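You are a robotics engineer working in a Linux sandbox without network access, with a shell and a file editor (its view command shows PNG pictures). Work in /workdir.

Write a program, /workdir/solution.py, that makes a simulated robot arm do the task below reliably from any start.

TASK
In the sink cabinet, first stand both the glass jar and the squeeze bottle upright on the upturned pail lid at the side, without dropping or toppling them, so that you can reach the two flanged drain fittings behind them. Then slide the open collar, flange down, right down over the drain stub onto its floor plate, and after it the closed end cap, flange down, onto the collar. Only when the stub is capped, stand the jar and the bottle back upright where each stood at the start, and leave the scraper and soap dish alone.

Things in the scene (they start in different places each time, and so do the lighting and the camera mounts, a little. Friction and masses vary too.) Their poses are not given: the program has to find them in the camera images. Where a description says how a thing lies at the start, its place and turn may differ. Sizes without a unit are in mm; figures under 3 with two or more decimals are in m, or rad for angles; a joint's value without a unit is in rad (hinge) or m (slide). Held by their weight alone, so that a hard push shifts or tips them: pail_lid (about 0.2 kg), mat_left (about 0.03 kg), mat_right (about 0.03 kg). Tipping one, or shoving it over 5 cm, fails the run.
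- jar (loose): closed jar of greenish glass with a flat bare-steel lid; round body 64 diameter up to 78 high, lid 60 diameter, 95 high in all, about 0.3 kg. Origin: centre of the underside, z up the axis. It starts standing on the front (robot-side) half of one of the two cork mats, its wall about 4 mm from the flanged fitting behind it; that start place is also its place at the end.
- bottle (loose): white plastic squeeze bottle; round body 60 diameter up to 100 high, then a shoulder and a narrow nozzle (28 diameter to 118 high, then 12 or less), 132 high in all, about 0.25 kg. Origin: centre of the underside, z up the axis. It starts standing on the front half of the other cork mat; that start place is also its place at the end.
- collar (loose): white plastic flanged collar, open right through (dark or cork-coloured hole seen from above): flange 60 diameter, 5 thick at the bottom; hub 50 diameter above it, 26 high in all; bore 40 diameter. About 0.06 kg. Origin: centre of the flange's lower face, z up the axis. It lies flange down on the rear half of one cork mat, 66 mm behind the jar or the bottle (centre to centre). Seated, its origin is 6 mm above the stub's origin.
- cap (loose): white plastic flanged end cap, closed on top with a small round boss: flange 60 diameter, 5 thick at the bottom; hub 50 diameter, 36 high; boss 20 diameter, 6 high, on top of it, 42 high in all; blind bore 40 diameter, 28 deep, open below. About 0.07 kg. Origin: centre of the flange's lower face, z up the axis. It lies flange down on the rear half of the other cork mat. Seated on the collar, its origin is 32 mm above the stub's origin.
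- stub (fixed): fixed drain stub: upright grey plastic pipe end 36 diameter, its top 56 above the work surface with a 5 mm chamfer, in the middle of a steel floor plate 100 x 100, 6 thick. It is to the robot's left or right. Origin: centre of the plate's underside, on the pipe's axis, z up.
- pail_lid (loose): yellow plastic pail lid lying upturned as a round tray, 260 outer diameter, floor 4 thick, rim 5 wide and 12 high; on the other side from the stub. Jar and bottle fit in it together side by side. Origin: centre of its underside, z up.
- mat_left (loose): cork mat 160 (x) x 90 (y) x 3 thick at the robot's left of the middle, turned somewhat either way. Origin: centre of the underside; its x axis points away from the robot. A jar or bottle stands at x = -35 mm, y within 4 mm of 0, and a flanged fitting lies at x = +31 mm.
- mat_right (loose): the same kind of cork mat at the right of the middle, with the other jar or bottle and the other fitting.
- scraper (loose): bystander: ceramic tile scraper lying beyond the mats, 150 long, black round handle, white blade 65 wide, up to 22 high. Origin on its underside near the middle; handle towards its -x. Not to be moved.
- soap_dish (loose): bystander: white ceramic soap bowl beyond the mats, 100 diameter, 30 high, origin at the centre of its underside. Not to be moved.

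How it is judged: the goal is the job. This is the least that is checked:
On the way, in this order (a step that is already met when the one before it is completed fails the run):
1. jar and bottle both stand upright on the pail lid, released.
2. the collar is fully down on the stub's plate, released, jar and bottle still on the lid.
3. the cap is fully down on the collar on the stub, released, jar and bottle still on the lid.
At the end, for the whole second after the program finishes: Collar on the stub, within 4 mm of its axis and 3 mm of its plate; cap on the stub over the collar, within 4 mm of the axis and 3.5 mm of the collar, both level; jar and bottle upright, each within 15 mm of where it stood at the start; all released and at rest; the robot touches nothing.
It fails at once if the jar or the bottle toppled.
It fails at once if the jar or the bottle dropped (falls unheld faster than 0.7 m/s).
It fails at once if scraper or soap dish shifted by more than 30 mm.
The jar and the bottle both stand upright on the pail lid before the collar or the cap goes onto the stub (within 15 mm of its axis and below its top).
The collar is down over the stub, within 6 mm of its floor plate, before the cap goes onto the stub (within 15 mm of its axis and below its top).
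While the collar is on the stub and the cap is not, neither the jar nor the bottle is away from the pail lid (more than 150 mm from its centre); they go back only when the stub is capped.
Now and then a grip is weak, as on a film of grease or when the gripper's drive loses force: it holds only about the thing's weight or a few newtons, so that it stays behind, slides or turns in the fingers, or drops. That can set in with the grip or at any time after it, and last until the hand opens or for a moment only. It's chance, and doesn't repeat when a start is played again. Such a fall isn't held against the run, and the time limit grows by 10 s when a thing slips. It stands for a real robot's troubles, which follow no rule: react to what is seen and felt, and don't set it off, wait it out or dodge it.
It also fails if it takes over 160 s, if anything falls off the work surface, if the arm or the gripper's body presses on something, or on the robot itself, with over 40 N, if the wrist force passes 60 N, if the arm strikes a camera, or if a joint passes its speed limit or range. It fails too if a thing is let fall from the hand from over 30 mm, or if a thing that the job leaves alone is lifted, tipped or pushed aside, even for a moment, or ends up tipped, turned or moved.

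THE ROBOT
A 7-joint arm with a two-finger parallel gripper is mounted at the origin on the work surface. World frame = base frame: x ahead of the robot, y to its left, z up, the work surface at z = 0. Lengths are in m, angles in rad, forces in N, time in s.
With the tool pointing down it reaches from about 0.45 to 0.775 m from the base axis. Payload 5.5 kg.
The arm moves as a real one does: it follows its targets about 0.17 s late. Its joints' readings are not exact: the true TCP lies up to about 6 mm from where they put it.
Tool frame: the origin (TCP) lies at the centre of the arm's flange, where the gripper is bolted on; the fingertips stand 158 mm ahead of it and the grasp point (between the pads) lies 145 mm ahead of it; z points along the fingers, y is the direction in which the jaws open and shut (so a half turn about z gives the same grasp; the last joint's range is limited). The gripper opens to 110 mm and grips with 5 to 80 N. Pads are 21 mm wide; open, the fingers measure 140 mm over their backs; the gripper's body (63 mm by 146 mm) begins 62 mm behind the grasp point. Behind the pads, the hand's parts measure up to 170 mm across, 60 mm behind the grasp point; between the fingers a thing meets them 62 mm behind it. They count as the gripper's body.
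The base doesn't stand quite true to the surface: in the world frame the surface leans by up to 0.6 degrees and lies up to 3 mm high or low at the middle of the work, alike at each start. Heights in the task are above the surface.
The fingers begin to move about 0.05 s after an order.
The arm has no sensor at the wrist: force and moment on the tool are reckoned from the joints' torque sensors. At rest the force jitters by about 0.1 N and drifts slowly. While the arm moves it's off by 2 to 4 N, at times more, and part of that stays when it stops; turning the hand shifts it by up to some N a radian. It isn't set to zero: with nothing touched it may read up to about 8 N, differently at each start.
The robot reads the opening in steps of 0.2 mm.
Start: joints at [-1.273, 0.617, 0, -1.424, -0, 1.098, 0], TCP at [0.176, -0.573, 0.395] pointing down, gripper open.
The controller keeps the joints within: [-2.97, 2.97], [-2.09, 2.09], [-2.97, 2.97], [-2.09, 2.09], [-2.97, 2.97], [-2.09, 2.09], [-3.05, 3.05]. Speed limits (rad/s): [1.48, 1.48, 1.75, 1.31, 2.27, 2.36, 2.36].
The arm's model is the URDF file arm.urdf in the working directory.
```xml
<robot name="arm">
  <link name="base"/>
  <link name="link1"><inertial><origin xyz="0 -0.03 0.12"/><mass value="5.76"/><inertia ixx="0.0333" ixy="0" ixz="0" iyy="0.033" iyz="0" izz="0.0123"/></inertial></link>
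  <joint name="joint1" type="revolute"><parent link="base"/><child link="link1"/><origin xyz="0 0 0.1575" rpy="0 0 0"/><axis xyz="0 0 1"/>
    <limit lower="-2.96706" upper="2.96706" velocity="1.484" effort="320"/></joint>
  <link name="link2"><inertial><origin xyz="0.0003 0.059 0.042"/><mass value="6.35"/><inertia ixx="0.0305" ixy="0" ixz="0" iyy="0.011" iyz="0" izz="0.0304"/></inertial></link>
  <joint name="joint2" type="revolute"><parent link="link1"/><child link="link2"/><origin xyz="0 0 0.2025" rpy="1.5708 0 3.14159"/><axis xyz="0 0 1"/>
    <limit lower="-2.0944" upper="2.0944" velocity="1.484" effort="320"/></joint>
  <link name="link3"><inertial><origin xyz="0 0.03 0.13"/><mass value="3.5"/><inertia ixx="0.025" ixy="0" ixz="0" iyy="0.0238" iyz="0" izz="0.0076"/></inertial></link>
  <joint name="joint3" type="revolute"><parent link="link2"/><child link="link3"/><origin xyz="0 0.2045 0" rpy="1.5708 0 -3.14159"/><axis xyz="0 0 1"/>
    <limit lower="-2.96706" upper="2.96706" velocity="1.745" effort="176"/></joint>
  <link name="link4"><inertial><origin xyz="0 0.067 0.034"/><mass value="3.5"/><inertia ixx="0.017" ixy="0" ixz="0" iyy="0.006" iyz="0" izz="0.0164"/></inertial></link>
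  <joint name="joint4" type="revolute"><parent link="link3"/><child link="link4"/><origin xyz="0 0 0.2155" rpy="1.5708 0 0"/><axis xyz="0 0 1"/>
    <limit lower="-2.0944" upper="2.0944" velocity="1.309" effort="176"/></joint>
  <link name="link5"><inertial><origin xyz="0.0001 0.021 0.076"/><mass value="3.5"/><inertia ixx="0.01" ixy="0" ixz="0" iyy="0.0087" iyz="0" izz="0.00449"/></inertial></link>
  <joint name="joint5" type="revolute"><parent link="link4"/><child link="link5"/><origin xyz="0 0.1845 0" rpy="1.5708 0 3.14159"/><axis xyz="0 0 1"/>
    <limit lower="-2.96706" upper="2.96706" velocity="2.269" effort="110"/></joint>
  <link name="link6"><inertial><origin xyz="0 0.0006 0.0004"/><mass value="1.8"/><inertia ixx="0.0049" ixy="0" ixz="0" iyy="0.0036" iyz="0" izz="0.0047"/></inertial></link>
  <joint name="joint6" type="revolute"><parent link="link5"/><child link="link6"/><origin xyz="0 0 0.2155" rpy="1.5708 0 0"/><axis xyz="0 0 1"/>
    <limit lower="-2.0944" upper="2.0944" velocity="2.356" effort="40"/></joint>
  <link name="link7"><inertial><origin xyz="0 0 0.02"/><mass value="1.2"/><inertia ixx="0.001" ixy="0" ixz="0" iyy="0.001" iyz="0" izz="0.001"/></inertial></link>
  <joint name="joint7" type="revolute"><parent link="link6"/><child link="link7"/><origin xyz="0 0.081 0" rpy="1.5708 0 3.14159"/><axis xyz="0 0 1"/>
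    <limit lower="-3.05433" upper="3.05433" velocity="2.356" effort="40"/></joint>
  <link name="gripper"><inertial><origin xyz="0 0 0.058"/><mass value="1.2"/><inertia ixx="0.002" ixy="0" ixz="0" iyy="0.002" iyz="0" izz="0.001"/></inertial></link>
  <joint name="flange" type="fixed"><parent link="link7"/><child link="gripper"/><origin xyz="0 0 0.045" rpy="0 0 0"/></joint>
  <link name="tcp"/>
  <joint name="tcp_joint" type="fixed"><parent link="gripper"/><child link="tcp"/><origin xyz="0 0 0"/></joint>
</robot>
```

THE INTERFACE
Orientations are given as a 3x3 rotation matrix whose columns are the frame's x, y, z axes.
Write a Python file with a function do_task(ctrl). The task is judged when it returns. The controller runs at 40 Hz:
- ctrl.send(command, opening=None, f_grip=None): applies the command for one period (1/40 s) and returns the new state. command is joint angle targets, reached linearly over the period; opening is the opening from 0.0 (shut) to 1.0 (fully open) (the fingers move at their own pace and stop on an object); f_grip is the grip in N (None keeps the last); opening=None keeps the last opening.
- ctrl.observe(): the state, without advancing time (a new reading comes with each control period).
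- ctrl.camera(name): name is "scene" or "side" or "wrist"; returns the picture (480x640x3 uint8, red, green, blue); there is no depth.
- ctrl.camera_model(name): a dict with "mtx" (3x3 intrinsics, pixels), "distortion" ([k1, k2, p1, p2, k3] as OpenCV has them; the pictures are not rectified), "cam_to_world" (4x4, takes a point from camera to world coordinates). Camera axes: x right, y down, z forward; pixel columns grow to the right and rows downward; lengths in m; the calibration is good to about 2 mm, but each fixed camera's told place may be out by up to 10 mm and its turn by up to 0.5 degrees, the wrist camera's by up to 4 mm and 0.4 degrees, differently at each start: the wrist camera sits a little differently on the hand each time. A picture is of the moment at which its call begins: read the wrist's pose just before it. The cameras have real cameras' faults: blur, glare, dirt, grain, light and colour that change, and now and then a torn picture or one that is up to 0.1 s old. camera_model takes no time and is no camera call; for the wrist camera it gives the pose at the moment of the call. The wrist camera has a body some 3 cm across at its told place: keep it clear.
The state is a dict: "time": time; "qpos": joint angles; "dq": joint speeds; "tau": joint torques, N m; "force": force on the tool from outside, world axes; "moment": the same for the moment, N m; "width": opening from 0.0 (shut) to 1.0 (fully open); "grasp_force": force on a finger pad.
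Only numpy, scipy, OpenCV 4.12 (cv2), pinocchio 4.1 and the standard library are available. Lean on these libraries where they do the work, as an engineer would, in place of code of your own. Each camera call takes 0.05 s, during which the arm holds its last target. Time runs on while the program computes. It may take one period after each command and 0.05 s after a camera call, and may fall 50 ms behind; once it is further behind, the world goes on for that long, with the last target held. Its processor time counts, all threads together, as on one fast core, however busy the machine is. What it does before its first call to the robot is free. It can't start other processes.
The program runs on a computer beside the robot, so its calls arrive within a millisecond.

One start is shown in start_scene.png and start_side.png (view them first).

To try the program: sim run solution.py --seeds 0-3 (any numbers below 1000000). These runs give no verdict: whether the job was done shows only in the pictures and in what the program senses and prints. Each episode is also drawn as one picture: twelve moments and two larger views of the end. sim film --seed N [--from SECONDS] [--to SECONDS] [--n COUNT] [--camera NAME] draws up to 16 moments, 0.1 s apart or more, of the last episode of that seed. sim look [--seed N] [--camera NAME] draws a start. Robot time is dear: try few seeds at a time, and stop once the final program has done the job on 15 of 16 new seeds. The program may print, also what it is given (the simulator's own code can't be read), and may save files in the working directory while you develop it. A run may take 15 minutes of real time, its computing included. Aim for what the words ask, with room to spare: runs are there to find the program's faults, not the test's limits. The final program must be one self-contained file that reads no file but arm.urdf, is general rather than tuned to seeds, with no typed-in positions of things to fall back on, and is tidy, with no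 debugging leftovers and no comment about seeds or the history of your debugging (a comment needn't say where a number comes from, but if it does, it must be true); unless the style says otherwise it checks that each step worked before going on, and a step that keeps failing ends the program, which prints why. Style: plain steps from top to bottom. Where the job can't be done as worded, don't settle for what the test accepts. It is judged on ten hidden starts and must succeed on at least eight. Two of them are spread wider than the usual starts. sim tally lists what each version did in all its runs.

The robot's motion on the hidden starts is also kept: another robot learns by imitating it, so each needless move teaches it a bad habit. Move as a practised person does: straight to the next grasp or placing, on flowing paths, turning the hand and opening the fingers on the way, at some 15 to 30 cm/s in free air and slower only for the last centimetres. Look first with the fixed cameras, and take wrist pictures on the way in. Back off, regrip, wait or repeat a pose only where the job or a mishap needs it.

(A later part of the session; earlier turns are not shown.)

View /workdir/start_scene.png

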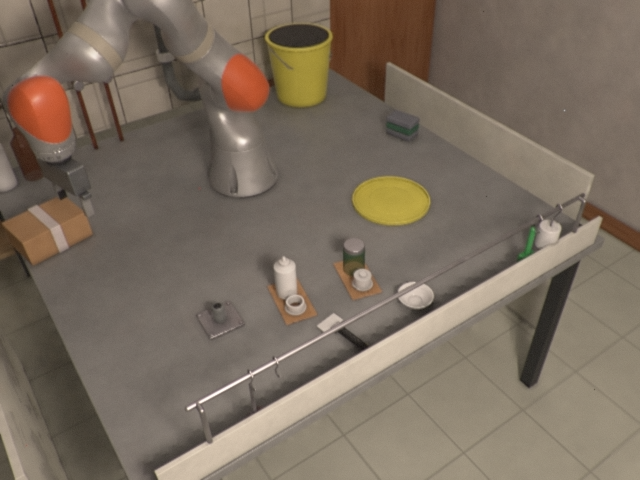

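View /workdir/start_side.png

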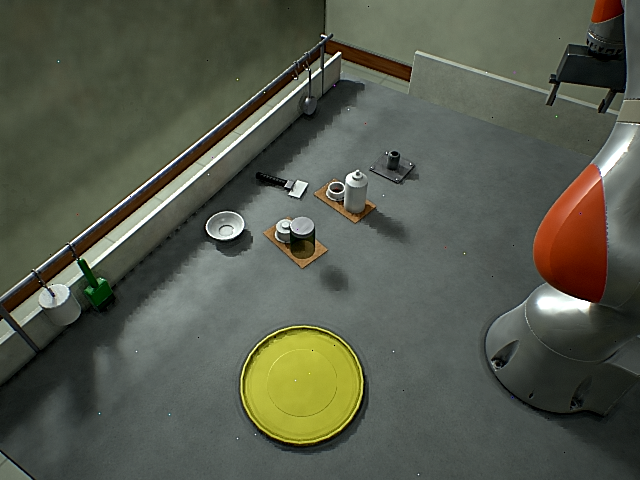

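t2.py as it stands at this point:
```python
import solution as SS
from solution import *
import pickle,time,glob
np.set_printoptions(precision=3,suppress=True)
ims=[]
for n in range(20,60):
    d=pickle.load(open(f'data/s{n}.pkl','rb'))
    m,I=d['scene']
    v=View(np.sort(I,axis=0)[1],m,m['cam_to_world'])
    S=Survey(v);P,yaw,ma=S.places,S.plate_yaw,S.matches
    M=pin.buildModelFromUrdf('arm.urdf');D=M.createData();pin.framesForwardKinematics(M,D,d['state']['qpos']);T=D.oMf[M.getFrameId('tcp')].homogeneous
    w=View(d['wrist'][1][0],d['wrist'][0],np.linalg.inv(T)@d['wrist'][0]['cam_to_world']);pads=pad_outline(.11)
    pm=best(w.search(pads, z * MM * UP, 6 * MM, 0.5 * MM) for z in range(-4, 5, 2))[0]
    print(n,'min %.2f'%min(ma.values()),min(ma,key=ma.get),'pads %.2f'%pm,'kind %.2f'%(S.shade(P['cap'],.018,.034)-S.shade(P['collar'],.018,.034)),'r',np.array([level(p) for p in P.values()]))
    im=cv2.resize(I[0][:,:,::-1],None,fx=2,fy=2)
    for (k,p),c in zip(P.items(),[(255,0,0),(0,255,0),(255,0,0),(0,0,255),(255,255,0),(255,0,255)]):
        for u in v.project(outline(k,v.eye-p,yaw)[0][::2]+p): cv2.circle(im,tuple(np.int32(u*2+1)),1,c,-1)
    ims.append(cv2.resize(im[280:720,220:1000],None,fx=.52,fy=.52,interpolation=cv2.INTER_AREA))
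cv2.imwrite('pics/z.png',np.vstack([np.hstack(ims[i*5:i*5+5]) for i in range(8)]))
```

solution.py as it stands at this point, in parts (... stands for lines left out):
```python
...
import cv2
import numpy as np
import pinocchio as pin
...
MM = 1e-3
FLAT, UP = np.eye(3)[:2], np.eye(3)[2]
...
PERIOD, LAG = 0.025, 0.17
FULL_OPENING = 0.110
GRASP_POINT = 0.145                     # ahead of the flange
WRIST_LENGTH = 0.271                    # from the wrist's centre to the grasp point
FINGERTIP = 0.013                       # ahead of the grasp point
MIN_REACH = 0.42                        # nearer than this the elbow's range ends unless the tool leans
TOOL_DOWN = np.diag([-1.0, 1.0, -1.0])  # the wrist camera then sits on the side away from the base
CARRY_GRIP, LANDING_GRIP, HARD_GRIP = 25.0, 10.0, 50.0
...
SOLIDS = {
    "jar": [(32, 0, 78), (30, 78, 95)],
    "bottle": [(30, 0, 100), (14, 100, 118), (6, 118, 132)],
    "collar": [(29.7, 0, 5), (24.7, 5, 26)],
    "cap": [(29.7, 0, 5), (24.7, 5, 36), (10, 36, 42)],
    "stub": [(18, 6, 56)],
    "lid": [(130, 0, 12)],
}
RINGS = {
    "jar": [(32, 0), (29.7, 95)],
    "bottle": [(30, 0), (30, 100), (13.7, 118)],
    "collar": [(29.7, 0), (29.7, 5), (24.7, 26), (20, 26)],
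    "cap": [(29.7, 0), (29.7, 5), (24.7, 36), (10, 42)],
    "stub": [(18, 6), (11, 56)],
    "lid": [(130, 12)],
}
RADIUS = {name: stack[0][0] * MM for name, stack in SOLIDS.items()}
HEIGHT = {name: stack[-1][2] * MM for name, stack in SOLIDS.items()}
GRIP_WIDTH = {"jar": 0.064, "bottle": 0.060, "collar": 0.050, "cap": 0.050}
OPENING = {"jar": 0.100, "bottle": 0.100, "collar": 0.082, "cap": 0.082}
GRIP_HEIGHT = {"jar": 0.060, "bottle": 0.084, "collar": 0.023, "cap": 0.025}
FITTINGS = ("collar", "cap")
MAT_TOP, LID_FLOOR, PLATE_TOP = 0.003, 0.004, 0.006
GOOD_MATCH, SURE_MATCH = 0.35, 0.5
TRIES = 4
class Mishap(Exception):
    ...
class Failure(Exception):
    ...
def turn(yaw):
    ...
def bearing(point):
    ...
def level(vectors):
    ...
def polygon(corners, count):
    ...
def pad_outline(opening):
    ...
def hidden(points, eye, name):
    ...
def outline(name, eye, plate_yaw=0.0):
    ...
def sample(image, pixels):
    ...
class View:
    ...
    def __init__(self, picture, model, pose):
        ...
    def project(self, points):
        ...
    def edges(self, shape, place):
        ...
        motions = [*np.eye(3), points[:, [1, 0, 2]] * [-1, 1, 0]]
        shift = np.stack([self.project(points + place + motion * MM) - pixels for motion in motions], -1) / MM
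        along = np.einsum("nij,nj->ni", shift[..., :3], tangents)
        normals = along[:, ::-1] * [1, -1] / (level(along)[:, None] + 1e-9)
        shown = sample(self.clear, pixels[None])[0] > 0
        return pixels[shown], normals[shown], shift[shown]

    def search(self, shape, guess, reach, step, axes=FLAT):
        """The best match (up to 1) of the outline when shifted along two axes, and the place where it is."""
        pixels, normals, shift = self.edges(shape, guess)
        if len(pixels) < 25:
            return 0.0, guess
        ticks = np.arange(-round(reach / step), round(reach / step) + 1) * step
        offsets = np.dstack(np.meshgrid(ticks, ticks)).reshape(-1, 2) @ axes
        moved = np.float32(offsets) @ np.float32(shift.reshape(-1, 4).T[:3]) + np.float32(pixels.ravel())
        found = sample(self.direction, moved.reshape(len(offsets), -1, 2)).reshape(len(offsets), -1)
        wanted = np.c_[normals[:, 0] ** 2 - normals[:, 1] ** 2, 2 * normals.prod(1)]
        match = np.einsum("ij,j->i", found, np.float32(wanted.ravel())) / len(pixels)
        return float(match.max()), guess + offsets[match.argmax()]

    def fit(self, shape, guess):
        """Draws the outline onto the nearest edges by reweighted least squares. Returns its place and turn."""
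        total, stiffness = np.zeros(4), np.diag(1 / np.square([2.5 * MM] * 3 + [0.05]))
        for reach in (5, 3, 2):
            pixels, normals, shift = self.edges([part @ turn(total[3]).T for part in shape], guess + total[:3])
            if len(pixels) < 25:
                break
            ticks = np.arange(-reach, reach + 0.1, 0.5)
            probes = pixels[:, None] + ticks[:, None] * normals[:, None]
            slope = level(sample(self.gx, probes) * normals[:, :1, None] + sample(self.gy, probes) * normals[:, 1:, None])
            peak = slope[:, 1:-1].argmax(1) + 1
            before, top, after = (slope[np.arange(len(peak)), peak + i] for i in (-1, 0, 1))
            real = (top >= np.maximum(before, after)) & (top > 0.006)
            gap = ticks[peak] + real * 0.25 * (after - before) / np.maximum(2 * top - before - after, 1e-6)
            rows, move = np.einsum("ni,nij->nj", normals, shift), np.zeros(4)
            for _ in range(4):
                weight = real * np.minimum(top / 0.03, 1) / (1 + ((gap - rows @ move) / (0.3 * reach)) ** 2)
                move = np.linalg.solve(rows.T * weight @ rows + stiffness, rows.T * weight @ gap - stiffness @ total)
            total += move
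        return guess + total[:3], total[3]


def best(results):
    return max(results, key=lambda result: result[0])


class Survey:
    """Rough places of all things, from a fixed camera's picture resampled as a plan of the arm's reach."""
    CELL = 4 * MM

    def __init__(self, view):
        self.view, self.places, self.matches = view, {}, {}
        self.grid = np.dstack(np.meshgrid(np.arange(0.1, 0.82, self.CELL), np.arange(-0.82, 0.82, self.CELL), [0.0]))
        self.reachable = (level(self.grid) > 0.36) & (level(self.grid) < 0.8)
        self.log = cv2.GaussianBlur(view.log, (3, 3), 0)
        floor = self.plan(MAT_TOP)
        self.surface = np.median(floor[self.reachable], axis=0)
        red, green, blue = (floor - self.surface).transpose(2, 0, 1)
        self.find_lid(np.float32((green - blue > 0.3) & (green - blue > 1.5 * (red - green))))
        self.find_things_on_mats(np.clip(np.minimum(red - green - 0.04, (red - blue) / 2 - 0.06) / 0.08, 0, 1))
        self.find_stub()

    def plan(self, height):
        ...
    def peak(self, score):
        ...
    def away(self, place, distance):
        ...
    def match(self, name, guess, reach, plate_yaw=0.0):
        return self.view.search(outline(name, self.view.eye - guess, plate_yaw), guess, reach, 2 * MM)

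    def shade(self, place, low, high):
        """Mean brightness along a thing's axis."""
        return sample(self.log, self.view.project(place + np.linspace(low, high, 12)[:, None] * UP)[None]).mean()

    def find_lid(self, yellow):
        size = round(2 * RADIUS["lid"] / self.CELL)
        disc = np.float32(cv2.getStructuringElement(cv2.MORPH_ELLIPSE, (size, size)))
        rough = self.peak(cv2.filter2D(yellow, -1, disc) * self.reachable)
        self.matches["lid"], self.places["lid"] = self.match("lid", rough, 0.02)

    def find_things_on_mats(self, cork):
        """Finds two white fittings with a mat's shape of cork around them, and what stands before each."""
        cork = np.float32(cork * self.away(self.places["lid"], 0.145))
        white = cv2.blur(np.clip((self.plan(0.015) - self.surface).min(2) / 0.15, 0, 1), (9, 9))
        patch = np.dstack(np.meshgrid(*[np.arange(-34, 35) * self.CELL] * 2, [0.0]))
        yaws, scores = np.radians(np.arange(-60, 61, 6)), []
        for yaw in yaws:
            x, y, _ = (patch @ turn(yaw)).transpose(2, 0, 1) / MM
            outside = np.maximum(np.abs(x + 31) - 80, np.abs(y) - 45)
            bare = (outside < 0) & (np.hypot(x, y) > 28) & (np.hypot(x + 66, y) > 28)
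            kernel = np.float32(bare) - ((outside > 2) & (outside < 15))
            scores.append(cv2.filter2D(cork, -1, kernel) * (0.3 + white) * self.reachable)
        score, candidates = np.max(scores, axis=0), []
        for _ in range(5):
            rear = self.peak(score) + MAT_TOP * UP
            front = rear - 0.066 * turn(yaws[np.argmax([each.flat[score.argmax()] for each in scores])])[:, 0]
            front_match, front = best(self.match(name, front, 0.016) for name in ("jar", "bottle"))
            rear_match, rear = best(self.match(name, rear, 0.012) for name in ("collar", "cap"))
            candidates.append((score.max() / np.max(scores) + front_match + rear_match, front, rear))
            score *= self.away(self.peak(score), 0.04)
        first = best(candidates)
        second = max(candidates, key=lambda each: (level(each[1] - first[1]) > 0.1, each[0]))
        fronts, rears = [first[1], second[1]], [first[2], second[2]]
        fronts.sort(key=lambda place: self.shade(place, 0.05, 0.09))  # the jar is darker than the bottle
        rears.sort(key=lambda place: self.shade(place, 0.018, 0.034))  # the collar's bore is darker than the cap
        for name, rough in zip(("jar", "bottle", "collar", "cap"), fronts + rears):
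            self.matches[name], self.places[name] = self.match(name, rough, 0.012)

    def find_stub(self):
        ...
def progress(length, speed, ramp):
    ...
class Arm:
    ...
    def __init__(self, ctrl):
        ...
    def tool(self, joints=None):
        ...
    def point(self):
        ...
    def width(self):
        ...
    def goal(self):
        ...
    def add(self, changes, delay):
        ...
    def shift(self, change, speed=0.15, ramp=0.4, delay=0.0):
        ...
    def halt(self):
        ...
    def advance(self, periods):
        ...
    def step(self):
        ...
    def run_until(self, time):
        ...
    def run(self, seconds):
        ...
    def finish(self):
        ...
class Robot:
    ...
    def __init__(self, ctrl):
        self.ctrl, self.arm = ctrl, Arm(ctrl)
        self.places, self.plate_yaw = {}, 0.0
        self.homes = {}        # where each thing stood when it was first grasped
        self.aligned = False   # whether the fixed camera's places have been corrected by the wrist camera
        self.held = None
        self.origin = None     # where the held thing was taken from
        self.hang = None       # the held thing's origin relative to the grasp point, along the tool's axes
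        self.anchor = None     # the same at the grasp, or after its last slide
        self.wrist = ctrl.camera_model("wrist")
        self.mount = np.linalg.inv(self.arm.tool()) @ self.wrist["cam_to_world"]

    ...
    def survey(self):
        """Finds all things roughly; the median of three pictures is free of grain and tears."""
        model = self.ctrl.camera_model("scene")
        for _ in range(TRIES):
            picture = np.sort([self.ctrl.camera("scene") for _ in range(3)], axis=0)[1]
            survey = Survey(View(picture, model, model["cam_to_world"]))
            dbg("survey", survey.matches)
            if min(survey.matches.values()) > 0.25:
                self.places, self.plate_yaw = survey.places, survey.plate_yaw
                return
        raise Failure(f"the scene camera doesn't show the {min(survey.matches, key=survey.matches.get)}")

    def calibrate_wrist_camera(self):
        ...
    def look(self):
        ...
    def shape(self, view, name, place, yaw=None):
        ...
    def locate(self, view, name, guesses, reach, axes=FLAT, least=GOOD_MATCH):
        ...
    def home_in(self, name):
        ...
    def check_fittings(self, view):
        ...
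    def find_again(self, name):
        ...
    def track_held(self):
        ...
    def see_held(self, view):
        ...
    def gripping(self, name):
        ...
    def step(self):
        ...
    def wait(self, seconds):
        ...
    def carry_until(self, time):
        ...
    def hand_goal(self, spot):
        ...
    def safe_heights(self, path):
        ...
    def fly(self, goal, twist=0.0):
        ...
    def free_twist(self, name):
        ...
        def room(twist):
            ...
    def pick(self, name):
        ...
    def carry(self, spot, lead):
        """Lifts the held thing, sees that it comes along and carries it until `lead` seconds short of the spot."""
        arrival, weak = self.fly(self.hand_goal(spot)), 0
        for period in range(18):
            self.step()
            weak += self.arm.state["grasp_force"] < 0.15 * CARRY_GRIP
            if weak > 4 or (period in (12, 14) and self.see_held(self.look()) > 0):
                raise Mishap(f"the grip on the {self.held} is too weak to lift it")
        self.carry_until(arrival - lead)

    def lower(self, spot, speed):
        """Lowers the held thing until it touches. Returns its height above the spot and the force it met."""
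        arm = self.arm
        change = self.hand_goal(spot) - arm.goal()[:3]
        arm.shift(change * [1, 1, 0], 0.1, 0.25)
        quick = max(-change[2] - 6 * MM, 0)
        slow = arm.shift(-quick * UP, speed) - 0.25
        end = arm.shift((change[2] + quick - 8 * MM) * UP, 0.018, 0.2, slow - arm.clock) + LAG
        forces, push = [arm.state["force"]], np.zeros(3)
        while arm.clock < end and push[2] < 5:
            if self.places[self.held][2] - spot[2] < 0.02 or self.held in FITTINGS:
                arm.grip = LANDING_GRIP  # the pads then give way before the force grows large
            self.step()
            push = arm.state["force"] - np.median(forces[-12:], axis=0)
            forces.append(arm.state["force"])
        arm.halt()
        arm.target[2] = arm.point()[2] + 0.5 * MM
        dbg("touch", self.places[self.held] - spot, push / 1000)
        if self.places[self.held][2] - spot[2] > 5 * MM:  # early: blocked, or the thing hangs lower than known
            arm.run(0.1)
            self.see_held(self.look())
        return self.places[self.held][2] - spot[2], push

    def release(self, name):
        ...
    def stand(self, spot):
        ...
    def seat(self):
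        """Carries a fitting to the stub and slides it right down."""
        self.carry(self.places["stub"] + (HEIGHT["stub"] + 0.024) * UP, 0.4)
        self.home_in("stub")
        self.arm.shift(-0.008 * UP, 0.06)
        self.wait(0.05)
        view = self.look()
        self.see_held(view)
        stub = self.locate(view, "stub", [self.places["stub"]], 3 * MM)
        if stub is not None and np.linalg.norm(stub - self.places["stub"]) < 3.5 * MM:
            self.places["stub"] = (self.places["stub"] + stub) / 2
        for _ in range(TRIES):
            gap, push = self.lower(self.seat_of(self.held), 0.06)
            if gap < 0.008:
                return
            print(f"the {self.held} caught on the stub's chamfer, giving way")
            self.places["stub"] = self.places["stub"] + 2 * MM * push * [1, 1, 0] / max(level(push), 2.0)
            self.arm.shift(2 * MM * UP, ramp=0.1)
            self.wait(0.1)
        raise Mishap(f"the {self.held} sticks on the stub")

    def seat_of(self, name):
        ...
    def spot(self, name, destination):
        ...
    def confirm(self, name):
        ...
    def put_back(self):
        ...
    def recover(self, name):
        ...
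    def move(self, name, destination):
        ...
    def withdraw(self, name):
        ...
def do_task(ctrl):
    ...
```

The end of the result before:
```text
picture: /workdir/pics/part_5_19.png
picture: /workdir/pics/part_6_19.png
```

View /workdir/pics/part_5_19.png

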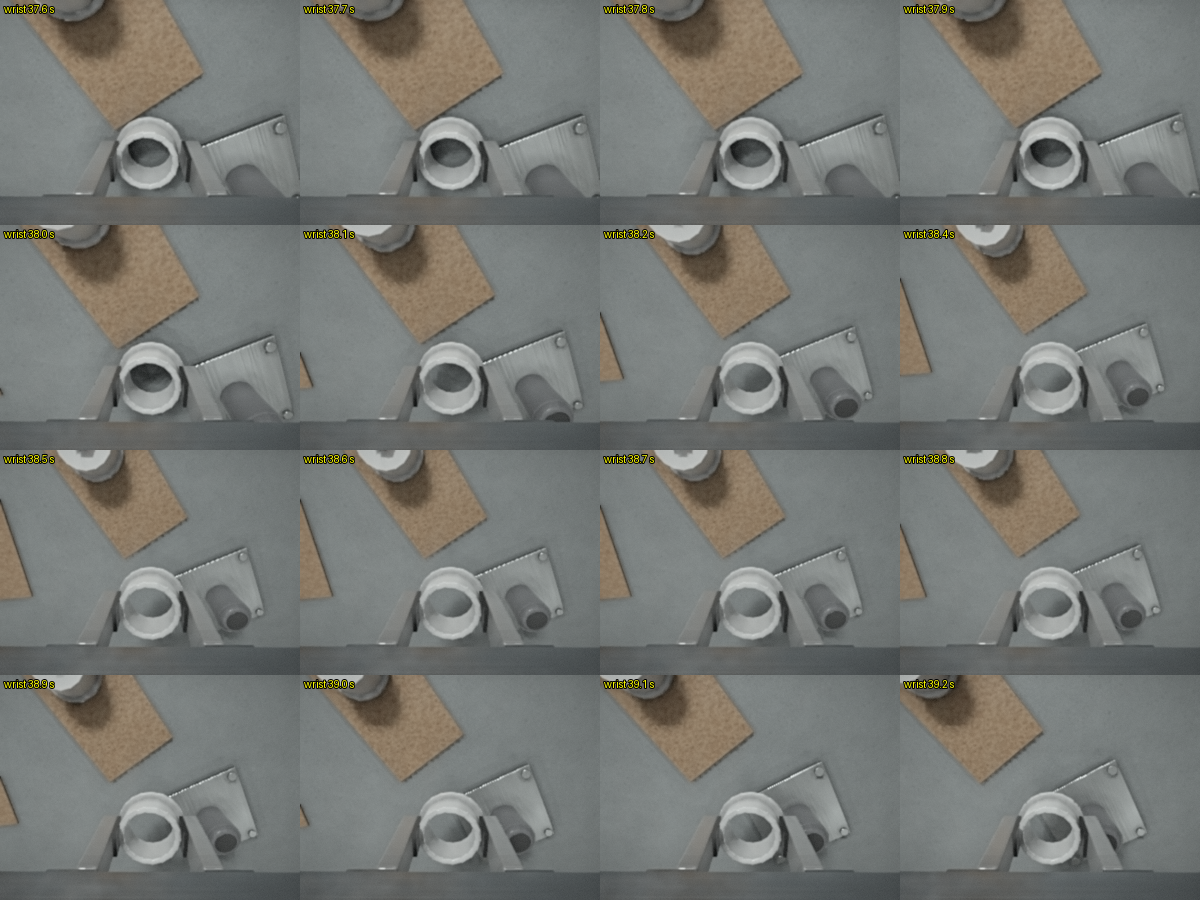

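```bash
cd /workdir; cp solution.py v_old.py; python - <<'E'
exec(open('ed.py').read())
rep('''        arrival, weak = self.fly(self.hand_goal(spot)), 0
''','''        arrival, weak, slid = self.fly(self.hand_goal(spot)), 0, 0.0
''')
rep('''            if weak > 4 or (period in (12, 14) and self.see_held(self.look()) > 0):
''','''            if period in (12, 14):
                slid += self.see_held(self.look())
            if weak > 4 or slid > 7 * MM:
''')
rep("Returns its height above the spot and the force it met.","Returns its height above the spot.")
rep("while arm.clock < end and push[2] < 5:","while arm.clock < end and push[2] < 5 and level(push) < 15:")
rep('''            forces.append(arm.state["force"])
''','''            forces.append(arm.state["force"])
            if self.places[self.held][2] > self.places["stub"][2] + HEIGHT["stub"] + 2 * MM:
                self.free_force = forces[-1]
        self.side_force = (forces[-1] - self.free_force) * [1, 1, 0]
''')
rep("        return self.places[self.held][2] - spot[2], push\n","        return self.places[self.held][2] - spot[2]\n")
rep('''        self.side_force = (forces[-1] - self.free_force) * [1, 1, 0]
''','''        side_force = (forces[-1] - self.free_force) * [1, 1, 0]
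''')
rep("        return self.places[self.held][2] - spot[2]\n","        return self.places[self.held][2] - spot[2], side_force\n")
rep("Returns its height above the spot.","Returns its height above the spot and the sideways force.")
rep('''            gap, push = self.lower(self.seat_of''','''            gap, side_force = self.lower(self.seat_of''')
rep('''caught on the stub's chamfer, giving way''','''binds on the stub, giving way''')
rep("2 * MM * push * [1, 1, 0] / max(level(push), 2.0)","2 * MM * side_force / max(level(side_force), 3.0)")
rep("        self.wrist = ctrl.camera_model","        self.free_force = self.arm.state[\"force\"]  # the force reading just above the stub, with nothing touched\n        self.wrist = ctrl.camera_model")
rep('''class Survey:''','''def without_glare(picture):
    """Evens out the background, on which glare lies as a broad veil."""
    background = cv2.medianBlur(cv2.resize(picture, None, fx=1 / 8, fy=1 / 8, interpolation=cv2.INTER_AREA), 17)
    veil = cv2.resize(cv2.GaussianBlur(np.float32(background), (0, 0), 1.5), picture.shape[1::-1])
    return np.uint8(np.clip(picture - veil + np.median(background, axis=(0, 1)), 0, 255))


class Survey:''')
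rep("Survey(View(picture, model","Survey(View(without_glare(picture), model")
save()
E
cat > t2.py <<'E'
from solution import *
import pickle,time,glob,sys
from multiprocessing import Pool
np.set_printoptions(precision=3,suppress=True)
def f(n):
    d=pickle.load(open(f'data/s{n}.pkl','rb'));R=[]
    for c in ('scene','side'):
        m,I=d[c];I=without_glare(np.sort(I,axis=0)[1])
        v=View(I,m,m['cam_to_world']);R.append((Survey(v),v,I))
    S,v,I=R[0];P,yaw,ma=S.places,S.plate_yaw,S.matches;S2=R[1][0]
    s='%d min %.2f %s kind %.2f tall %.2f | side %.2f %s'%(n,min(ma.values()),min(ma,key=ma.get),S.shade(P['cap'],.018,.034)-S.shade(P['collar'],.018,.034),S.shade(P['bottle'],.05,.09)-S.shade(P['jar'],.05,.09),min(S2.matches.values()),[int(level(S2.places[k]-P[k])*1000) for k in P])
    im=cv2.resize(I[:,:,::-1],None,fx=2,fy=2)
    for (k,p),c in zip(P.items(),[(255,0,0),(0,255,0),(255,0,0),(0,0,255),(255,255,0),(255,0,255)]):
        for u in v.project(outline(k,v.eye-p,yaw)[0][::2]+p): cv2.circle(im,tuple(np.int32(u*2+1)),1,c,-1)
    return s,cv2.resize(im[280:720,220:1000],None,fx=.52,fy=.52,interpolation=cv2.INTER_AREA)
R=Pool(4).map(f,range(len(glob.glob('data/s*'))))
for r in R: print(r[0])
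ims=[R[i][1] for i in eval(sys.argv[1])]
cv2.imwrite('pics/z.png',np.vstack([np.hstack(ims[i:i+5]) for i in range(0,len(ims),5)]))
E
python t2.py "[16,21,29,44,51,24,37,41,42,38]"
```

View /workdir/pics/z.png

```text
0 min 0.48 bottle kind 0.25 tall 0.61 | side 0.61 [12, 12, 21, 17, 14, 25]
1 min 0.52 bottle kind 0.22 tall 0.69 | side 0.42 [8, 369, 373, 418, 318, 37]
2 min 0.56 stub kind 0.16 tall 0.53 | side 0.64 [12, 18, 16, 18, 18, 18]
3 min 0.56 bottle kind 0.36 tall 0.75 | side 0.66 [12, 11, 5, 4, 4, 10]
4 min 0.49 bottle kind 0.16 tall 0.83 | side 0.61 [14, 12, 18, 14, 16, 22]
5 min 0.62 jar kind 0.20 tall 0.68 | side 0.08 [194, 243, 20, 23, 242, 12]
6 min 0.45 bottle kind 0.60 tall 0.52 | side 0.54 [14, 6, 4, 8, 4, 12]
7 min 0.50 bottle kind 0.26 tall 0.60 | side 0.05 [360, 483, 670, 646, 487, 18]
8 min 0.42 jar kind 0.31 tall 0.63 | side 0.56 [30, 36, 30, 26, 26, 34]
9 min 0.51 jar kind 0.15 tall 0.60 | side 0.38 [32, 14, 15, 16, 18, 8]
10 min 0.53 jar kind 0.25 tall 0.69 | side 0.52 [14, 12, 12, 8, 8, 11]
11 min 0.51 stub kind 0.16 tall 0.68 | side 0.49 [21, 393, 409, 23, 27, 23]
12 min 0.52 bottle kind 0.22 tall 0.61 | side 0.20 [36, 212, 229, 231, 213, 14]
13 min 0.66 bottle kind 0.29 tall 0.68 | side 0.60 [19, 201, 203, 10, 12, 10]
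14 min 0.66 stub kind 0.21 tall 0.78 | side 0.26 [5, 13, 18, 17, 1, 15]
15 min 0.68 jar kind 0.26 tall 0.62 | side 0.14 [17, 12, 237, 206, 119, 10]
16 min 0.54 jar kind 0.14 tall 0.67 | side 0.42 [16, 234, 201, 18, 22, 20]
17 min 0.43 bottle kind 0.45 tall 0.53 | side 0.53 [14, 6, 3, 4, 8, 10]
18 min 0.47 jar kind 0.14 tall 0.66 | side 0.25 [32, 3, 22, 15, 18, 16]
19 min 0.46 stub kind 0.28 tall 0.63 | side 0.53 [20, 25, 30, 28, 31, 32]
20 min 0.54 bottle kind 0.38 tall 0.49 | side 0.57 [2, 2, 0, 2, 2, 6]
21 min 0.44 cap kind -0.06 tall -0.02 | side 0.27 [14, 186, 9, 11, 190, 7]
22 min 0.49 bottle kind 0.58 tall 0.28 | side 0.60 [8, 6, 8, 6, 11, 7]
23 min 0.52 bottle kind 0.37 tall 0.52 | side 0.32 [17, 9, 8, 2, 8, 4]
24 min 0.28 cap kind 0.15 tall 0.88 | side 0.39 [2, 63, 3, 172, 166, 6]
25 min 0.61 bottle kind 0.12 tall 0.57 | side 0.40 [16, 191, 181, 180, 141, 19]
26 min 0.67 bottle kind 0.24 tall 0.80 | side 0.05 [840, 1, 175, 204, 11, 583]
27 min 0.49 bottle kind 0.32 tall 0.43 | side 0.20 [32, 23, 24, 24, 34, 26]
28 min 0.40 bottle kind 0.30 tall 0.73 | side 0.57 [7, 4, 8, 8, 12, 8]
29 min 0.45 collar kind -0.01 tall -0.01 | side 0.38 [42, 297, 32, 314, 43, 34]
30 min 0.66 stub kind 0.15 tall 0.67 | side 0.40 [4, 282, 274, 311, 217, 6]
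31 min 0.55 bottle kind 0.29 tall 0.53 | side 0.05 [148, 298, 9, 549, 178, 5]
32 min 0.50 bottle kind 0.29 tall 0.62 | side 0.53 [12, 14, 11, 15, 12, 12]
33 min 0.41 jar kind 0.42 tall 0.46 | side 0.48 [12, 0, 8, 6, 12, 5]
34 min 0.52 bottle kind 0.41 tall 0.62 | side 0.70 [11, 3, 5, 5, 4, 8]
35 min 0.47 bottle kind 0.16 tall 0.66 | side 0.57 [24, 25, 20, 25, 20, 21]
36 min 0.56 bottle kind 0.23 tall 0.77 | side 0.48 [14, 13, 15, 14, 12, 16]
37 min 0.49 bottle kind 0.64 tall 0.45 | side 0.49 [12, 6, 14, 8, 14, 20]
38 min 0.49 stub kind 0.08 tall 0.59 | side 0.37 [26, 173, 202, 153, 150, 15]
39 min 0.53 stub kind 0.29 tall 0.63 | side 0.74 [16, 12, 16, 10, 15, 20]
40 min 0.50 bottle kind 0.40 tall 0.55 | side 0.24 [14, 16, 25, 8, 36, 24]
41 min 0.50 stub kind 0.28 tall 0.66 | side 0.51 [22, 22, 32, 28, 33, 31]
42 min 0.62 bottle kind 0.11 tall 0.72 | side 0.48 [6, 195, 195, 6, 8, 7]
43 min 0.58 bottle kind 0.20 tall 0.66 | side 0.50 [14, 22, 24, 26, 24, 25]
44 min 0.04 lid kind 0.06 tall 0.27 | side 0.57 [92, 11, 245, 11, 263, 8]
45 min 0.53 bottle kind 0.64 tall 0.58 | side 0.54 [12, 17, 24, 20, 28, 24]
46 min 0.51 bottle kind 0.27 tall 0.83 | side 0.66 [7, 4, 8, 7, 10, 6]
47 min 0.40 jar kind 0.58 tall 0.55 | side 0.55 [25, 24, 20, 21, 15, 25]
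48 min 0.53 jar kind 0.29 tall 0.54 | side 0.58 [12, 10, 12, 15, 14, 14]
49 min 0.46 bottle kind 0.41 tall 0.60 | side 0.32 [8, 1, 9, 8, 8, 8]
50 min 0.45 bottle kind 0.25 tall 0.65 | side 0.63 [10, 6, 8, 5, 4, 0]
51 min 0.37 bottle kind 0.23 tall 0.37 | side 0.51 [10, 14, 14, 14, 16, 16]
52 min 0.38 jar kind 0.44 tall 0.63 | side 0.41 [12, 13, 14, 12, 14, 17]
53 min 0.60 stub kind 0.26 tall 0.71 | side 0.32 [18, 17, 22, 120, 24, 28]
54 min 0.40 bottle kind 0.27 tall 0.64 | side 0.08 [211, 161, 14, 170, 16, 16]
55 min 0.51 bottle kind 0.13 tall 0.82 | side 0.59 [18, 16, 18, 20, 13, 20]
56 min 0.53 stub kind 0.23 tall 0.57 | side 0.55 [14, 14, 14, 11, 16, 17]
57 min 0.45 bottle kind 0.16 tall 0.85 | side 0.49 [17, 321, 303, 7, 17, 2]
58 min 0.56 jar kind 0.18 tall 0.61 | side 0.32 [21, 224, 12, 12, 234, 12]
59 min 0.46 bottle kind 0.23 tall 0.72 | side 0.23 [15, 11, 13, 17, 20, 16]
```

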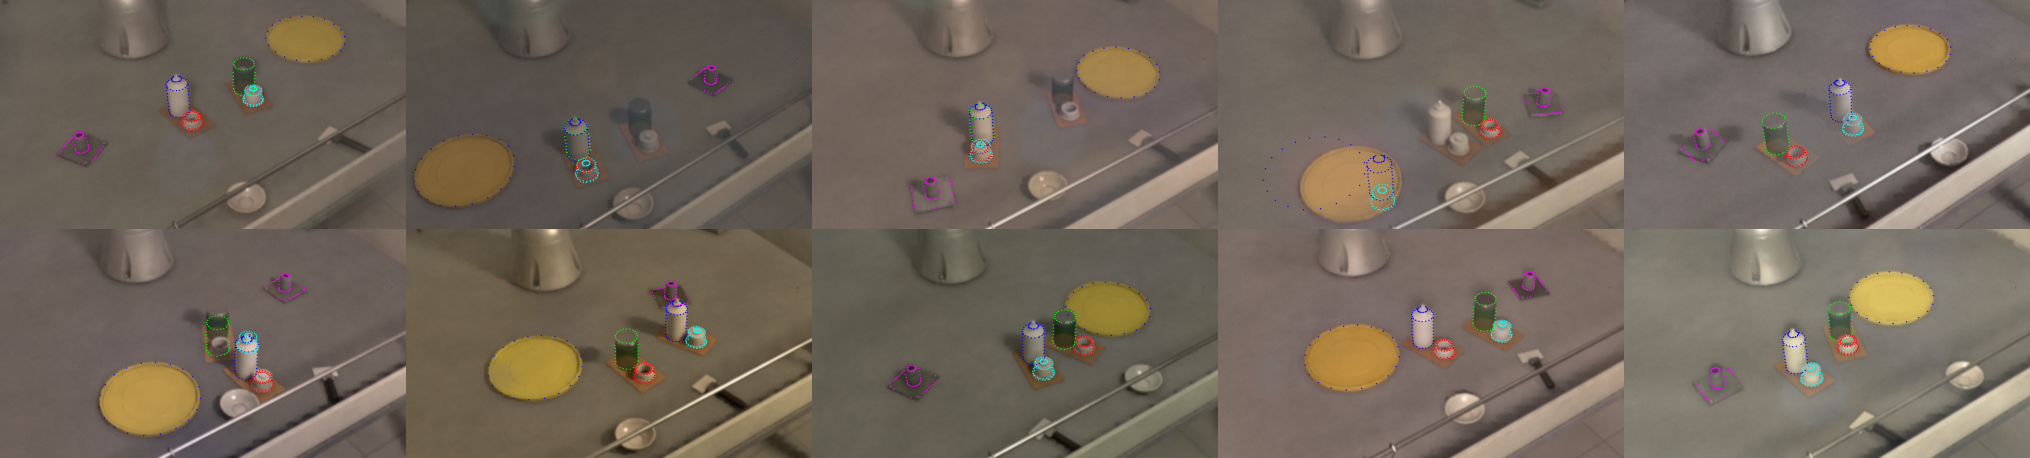

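```bash
cd /workdir; python - <<'E'
exec(open('ed.py').read())
between("    def search(self","    def fit(self",'''    def matches(self, shape, place, offsets):
        """How well (up to 1) the outline runs along edges, for each of many small offsets from a place."""
        pixels, normals, shift = self.edges(shape, place)
        if len(pixels) < 25:
            return np.zeros(len(offsets))
        moved = np.float32(offsets) @ np.float32(shift.reshape(-1, 4).T[:3]) + np.float32(pixels.ravel())
        found = sample(self.direction, moved.reshape(len(offsets), -1, 2)).reshape(len(offsets), -1)
        wanted = np.c_[normals[:, 0] ** 2 - normals[:, 1] ** 2, 2 * normals.prod(1)]
        return np.einsum("ij,j->i", found, np.float32(wanted.ravel())) / len(pixels)

    def search(self, shape, guess, reach, step, axes=FLAT):
        """The best match of the outline when shifted along two axes, and the place where it is."""
        ticks = np.arange(-round(reach / step), round(reach / step) + 1) * step
        offsets = np.dstack(np.meshgrid(ticks, ticks)).reshape(-1, 2) @ axes
        matches = self.matches(shape, guess, offsets)
        return float(matches.max()), guess + offsets[matches.argmax()]

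''')
between("        self.surface = np.median","        self.find_stub()",'''        red, green, blue = (floor - np.median(floor[self.reachable], axis=0)).transpose(2, 0, 1)
        self.find_lid(np.clip(((red + green) / 2 - blue) / 0.3, 0, 1))
        self.find_things_on_mats(np.clip((red - (green + blue) / 2) / 0.15, 0, 1))
''')
between("    def find_lid","        fronts.sort(",'''    def match_map(self, name, height, region):
        """The match of a thing's outline at each cell of a region, worked out tile by tile."""
        result = np.zeros(region.shape, np.float32)
        for row in range(0, region.shape[0], self.TILE):
            for column in range(0, region.shape[1], self.TILE):
                tile = np.s_[row:row + self.TILE, column:column + self.TILE]
                cells = self.grid[tile][region[tile]] + height * UP
                if len(cells):
                    middle = cells.mean(0)
                    shape = outline(name, self.view.eye - middle)
                    result[tile][region[tile]] = self.view.matches(shape, middle, cells - middle)
        return result

    def find_lid(self, yellow):
        size = round(2 * RADIUS["lid"] / self.CELL)
        disc = np.float32(cv2.getStructuringElement(cv2.MORPH_ELLIPSE, (size, size)))
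        colour = cv2.filter2D(np.float32(yellow), -1, disc / disc.sum()) * self.reachable
        rough = self.peak(colour + self.match_map("lid", 0.0, colour > 0.5 * colour.max()))
        self.matches["lid"], self.places["lid"] = self.match("lid", rough, 0.008)

    def find_things_on_mats(self, cork):
        """Finds the two places with a fitting, a jar or bottle 66 mm before it and a mat's shape of cork around."""
        region = self.reachable & self.away(self.places["lid"], 0.15) & (np.abs(self.grid[..., 1]) < self.grid[..., 0])
        cork = np.float32(cork * self.away(self.places["lid"], 0.14))
        tall, fitting = (np.maximum(*(self.match_map(name, MAT_TOP, region) for name in names))
                         for names in (("jar", "bottle"), FITTINGS))
        tall = cv2.dilate(tall, np.ones((3, 3), np.uint8))
        patch = np.dstack(np.meshgrid(*[np.arange(-34, 35) * self.CELL] * 2, [0.0]))
        yaws, scores = np.radians(np.arange(-60, 61, 6)), []
        for yaw in yaws:
            x, y, _ = (patch @ turn(yaw)).transpose(2, 0, 1) / MM
            outside = np.maximum(np.abs(x + 31) - 80, np.abs(y) - 45)
            bare = (outside < 0) & (np.hypot(x, y) > 28) & (np.hypot(x + 66, y) > 28)
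            mat = cv2.filter2D(cork, -1, np.float32(bare * 1.0 - ((outside > 2) & (outside < 15))) / int(bare.sum()))
            before = cv2.warpAffine(tall, np.c_[np.eye(2), 0.066 / self.CELL * turn(yaw)[:2, 0]], tall.shape[::-1])
            scores.append((fitting + before + mat) * region)
        score, fronts, rears = np.max(scores, axis=0), [], []
        for _ in range(2):
            yaw = yaws[np.argmax([each.flat[score.argmax()] for each in scores])]
            rears.append(self.peak(score) + MAT_TOP * UP)
            fronts.append(rears[-1] - 0.066 * turn(yaw)[:, 0])
            self.dbg=getattr(self,'dbg',[])+[score.max()]
            score *= self.away(rears[-1], 0.085) & self.away(fronts[-1], 0.085)
        self.dbg+=[score.max()]
''')
rep("    CELL = 4 * MM\n","    CELL, TILE = 4 * MM, 20\n")
rep("self.match(name, rough, 0.012)\n\n    def find_stub","self.match(name, rough, 0.008)\n\n    def find_stub")
save()
t=open('t2.py').read().replace("    im=cv2.resize(I","    s+=str(np.array(S.dbg))\n    im=cv2.resize(I");open('t2.py','w').write(t)
E
time python t2.py "[16,21,29,44,51,24,37,41,42,38]"
```

View /workdir/pics/z.png

```text
0 min 0.48 bottle kind 0.25 tall 0.61 | side 0.61 [12, 13, 21, 17, 14, 25][1.89  1.631 0.698]
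1 min 0.52 bottle kind 0.22 tall 0.68 | side 0.42 [14, 370, 373, 10, 12, 37][1.868 1.713 0.815]
2 min 0.56 stub kind 0.16 tall 0.54 | side 0.64 [12, 16, 14, 18, 18, 18][2.092 1.802 0.8  ]
3 min 0.56 bottle kind 0.36 tall 0.76 | side 0.66 [12, 14, 5, 4, 4, 10][1.983 1.889 0.706]
4 min 0.49 bottle kind 0.16 tall 0.82 | side 0.61 [10, 12, 18, 14, 16, 22][1.942 1.63  0.682]
5 min 0.62 jar kind 0.20 tall 0.68 | side 0.20 [22, 13, 19, 23, 8, 12][1.97  1.95  0.676]
6 min 0.45 bottle kind 0.60 tall 0.48 | side 0.55 [14, 4, 5, 8, 4, 12][1.831 1.652 0.655]
7 min 0.49 bottle kind 0.26 tall 0.60 | side 0.37 [6, 11, 13, 12, 16, 18][1.935 1.766 0.792]
8 min 0.42 jar kind 0.31 tall 0.63 | side 0.56 [30, 36, 30, 26, 26, 34][1.821 1.79  0.604]
9 min 0.51 jar kind 0.15 tall 0.61 | side 0.37 [32, 15, 15, 16, 10, 8][1.917 1.804 0.582]
10 min 0.53 jar kind 0.25 tall 0.69 | side 0.52 [14, 12, 12, 8, 8, 11][1.86  1.822 0.643]
11 min 0.51 stub kind 0.16 tall 0.68 | side 0.49 [21, 391, 409, 23, 27, 23][1.901 1.809 0.621]
12 min 0.52 bottle kind 0.22 tall 0.61 | side 0.62 [39, 195, 229, 20, 21, 14][2.027 1.731 0.613]
13 min 0.66 bottle kind 0.29 tall 0.70 | side 0.60 [19, 200, 203, 10, 12, 10][2.082 2.035 0.604]
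14 min 0.66 stub kind 0.21 tall 0.77 | side 0.26 [5, 12, 18, 17, 2, 15][2.244 2.115 0.807]
15 min 0.68 jar kind 0.26 tall 0.62 | side 0.54 [17, 217, 229, 10, 8, 10][2.189 2.029 0.66 ]
16 min 0.54 jar kind 0.14 tall 0.67 | side 0.43 [16, 234, 201, 18, 22, 20][2.037 1.765 0.639]
17 min 0.43 bottle kind 0.45 tall 0.53 | side 0.53 [14, 5, 3, 4, 8, 10][2.048 1.639 0.648]
18 min 0.45 jar kind 0.14 tall 0.69 | side 0.25 [34, 25, 22, 15, 18, 16][1.993 1.791 0.689]
19 min 0.46 stub kind 0.28 tall 0.63 | side 0.53 [20, 26, 30, 28, 31, 32][1.955 1.828 0.672]
20 min 0.54 bottle kind 0.38 tall 0.49 | side 0.57 [2, 2, 0, 2, 2, 6][2.148 1.781 0.592]
21 min 0.52 jar kind 0.27 tall 0.33 | side 0.27 [14, 12, 8, 11, 7, 7][1.755 1.454 0.553]
22 min 0.49 bottle kind 0.58 tall 0.28 | side 0.60 [7, 6, 9, 6, 11, 7][2.123 1.594 0.609]
23 min 0.52 bottle kind 0.37 tall 0.53 | side 0.32 [17, 8, 8, 2, 8, 4][2.055 1.755 0.739]
24 min 0.46 collar kind 0.27 tall 0.65 | side 0.39 [2, 3, 3, 13, 7, 6][1.795 1.622 0.678]
25 min 0.61 bottle kind 0.12 tall 0.62 | side 0.54 [16, 198, 180, 10, 7, 19][2.004 1.996 0.737]
26 min 0.67 bottle kind 0.24 tall 0.80 | side 0.18 [6, 2, 11, 6, 7, 6][2.049 2.024 0.583]
27 min 0.49 bottle kind 0.32 tall 0.43 | side 0.37 [32, 23, 24, 24, 43, 26][1.79  1.77  0.738]
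28 min 0.40 bottle kind 0.30 tall 0.73 | side 0.57 [7, 4, 8, 8, 12, 8][1.885 1.582 0.735]
29 min 0.44 jar kind 0.20 tall 0.45 | side 0.35 [42, 24, 32, 32, 31, 34][1.759 1.594 0.591]
30 min 0.66 stub kind 0.15 tall 0.67 | side 0.45 [4, 280, 274, 2, 4, 6][2.065 2.035 0.745]
31 min 0.55 bottle kind 0.29 tall 0.53 | side 0.10 [5, 3, 8, 18, 54, 5][1.915 1.831 0.738]
32 min 0.50 bottle kind 0.29 tall 0.62 | side 0.53 [12, 14, 11, 15, 12, 12][2.022 1.745 0.655]
33 min 0.41 jar kind 0.42 tall 0.61 | side 0.48 [18, 18, 8, 6, 12, 5][1.922 1.687 0.617]
34 min 0.52 bottle kind 0.41 tall 0.63 | side 0.70 [11, 3, 7, 5, 4, 8][1.866 1.616 0.754]
35 min 0.47 bottle kind 0.16 tall 0.66 | side 0.57 [24, 25, 20, 25, 20, 21][2.    1.755 0.554]
36 min 0.56 bottle kind 0.23 tall 0.78 | side 0.48 [14, 13, 15, 14, 12, 16][2.023 1.835 0.659]
37 min 0.49 bottle kind 0.64 tall 0.45 | side 0.49 [12, 7, 14, 8, 14, 20][1.879 1.783 0.612]
38 min 0.49 stub kind 0.09 tall 0.59 | side 0.54 [26, 172, 201, 18, 12, 15][2.083 1.78  0.596]
39 min 0.53 stub kind 0.29 tall 0.64 | side 0.74 [16, 12, 16, 10, 15, 20][2.055 1.752 0.625]
40 min 0.50 bottle kind 0.40 tall 0.55 | side 0.19 [14, 15, 25, 12, 25, 24][2.153 1.844 0.781]
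41 min 0.50 stub kind 0.28 tall 0.66 | side 0.51 [22, 22, 32, 28, 33, 31][2.079 1.739 0.613]
42 min 0.62 bottle kind 0.11 tall 0.74 | side 0.48 [6, 192, 195, 6, 8, 7][2.038 1.95  0.686]
43 min 0.58 bottle kind 0.20 tall 0.66 | side 0.50 [14, 22, 24, 26, 24, 25][2.12  1.925 0.789]
44 min 0.47 stub kind 0.21 tall 0.47 | side 0.56 [14, 10, 11, 11, 15, 8][1.881 1.724 0.653]
45 min 0.54 bottle kind 0.64 tall 0.60 | side 0.54 [12, 17, 24, 20, 28, 24][1.838 1.725 0.619]
46 min 0.51 bottle kind 0.27 tall 0.81 | side 0.66 [6, 5, 8, 7, 10, 6][2.041 1.746 0.652]
47 min 0.40 jar kind 0.58 tall 0.55 | side 0.55 [25, 23, 20, 20, 15, 25][1.89  1.573 0.569]
48 min 0.54 jar kind 0.29 tall 0.55 | side 0.58 [12, 11, 11, 15, 14, 14][1.814 1.748 0.671]
49 min 0.46 bottle kind 0.41 tall 0.60 | side 0.32 [8, 2, 8, 8, 8, 8][2.001 1.591 0.71 ]
50 min 0.46 bottle kind 0.25 tall 0.66 | side 0.63 [10, 7, 6, 5, 4, 0][1.946 1.794 0.661]
51 min 0.37 bottle kind 0.23 tall 0.37 | side 0.51 [10, 13, 14, 14, 16, 16][1.66  1.062 0.541]
52 min 0.38 jar kind 0.44 tall 0.64 | side 0.41 [12, 13, 16, 12, 14, 17][1.77  1.72  0.634]
53 min 0.60 stub kind 0.26 tall 0.70 | side 0.59 [18, 18, 22, 20, 24, 28][2.004 1.928 0.695]
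54 min 0.40 bottle kind 0.27 tall 0.64 | side 0.47 [28, 18, 14, 16, 16, 16][1.957 1.509 0.599]
55 min 0.51 bottle kind 0.13 tall 0.82 | side 0.59 [18, 17, 18, 20, 13, 20][2.044 1.744 0.616]
56 min 0.53 stub kind 0.23 tall 0.57 | side 0.55 [14, 14, 14, 11, 16, 17][1.838 1.78  0.62 ]
57 min 0.45 bottle kind 0.16 tall 0.85 | side 0.49 [17, 4, 17, 7, 17, 2][2.021 1.704 0.607]
58 min 0.56 jar kind 0.18 tall 0.61 | side 0.23 [21, 224, 207, 12, 15, 12][2.067 1.956 0.707]
59 min 0.46 bottle kind 0.23 tall 0.72 | side 0.20 [15, 12, 14, 17, 27, 16][1.793 1.66  0.632]

real	0m40.920s
user	2m20.408s
sys	0m3.576s
```

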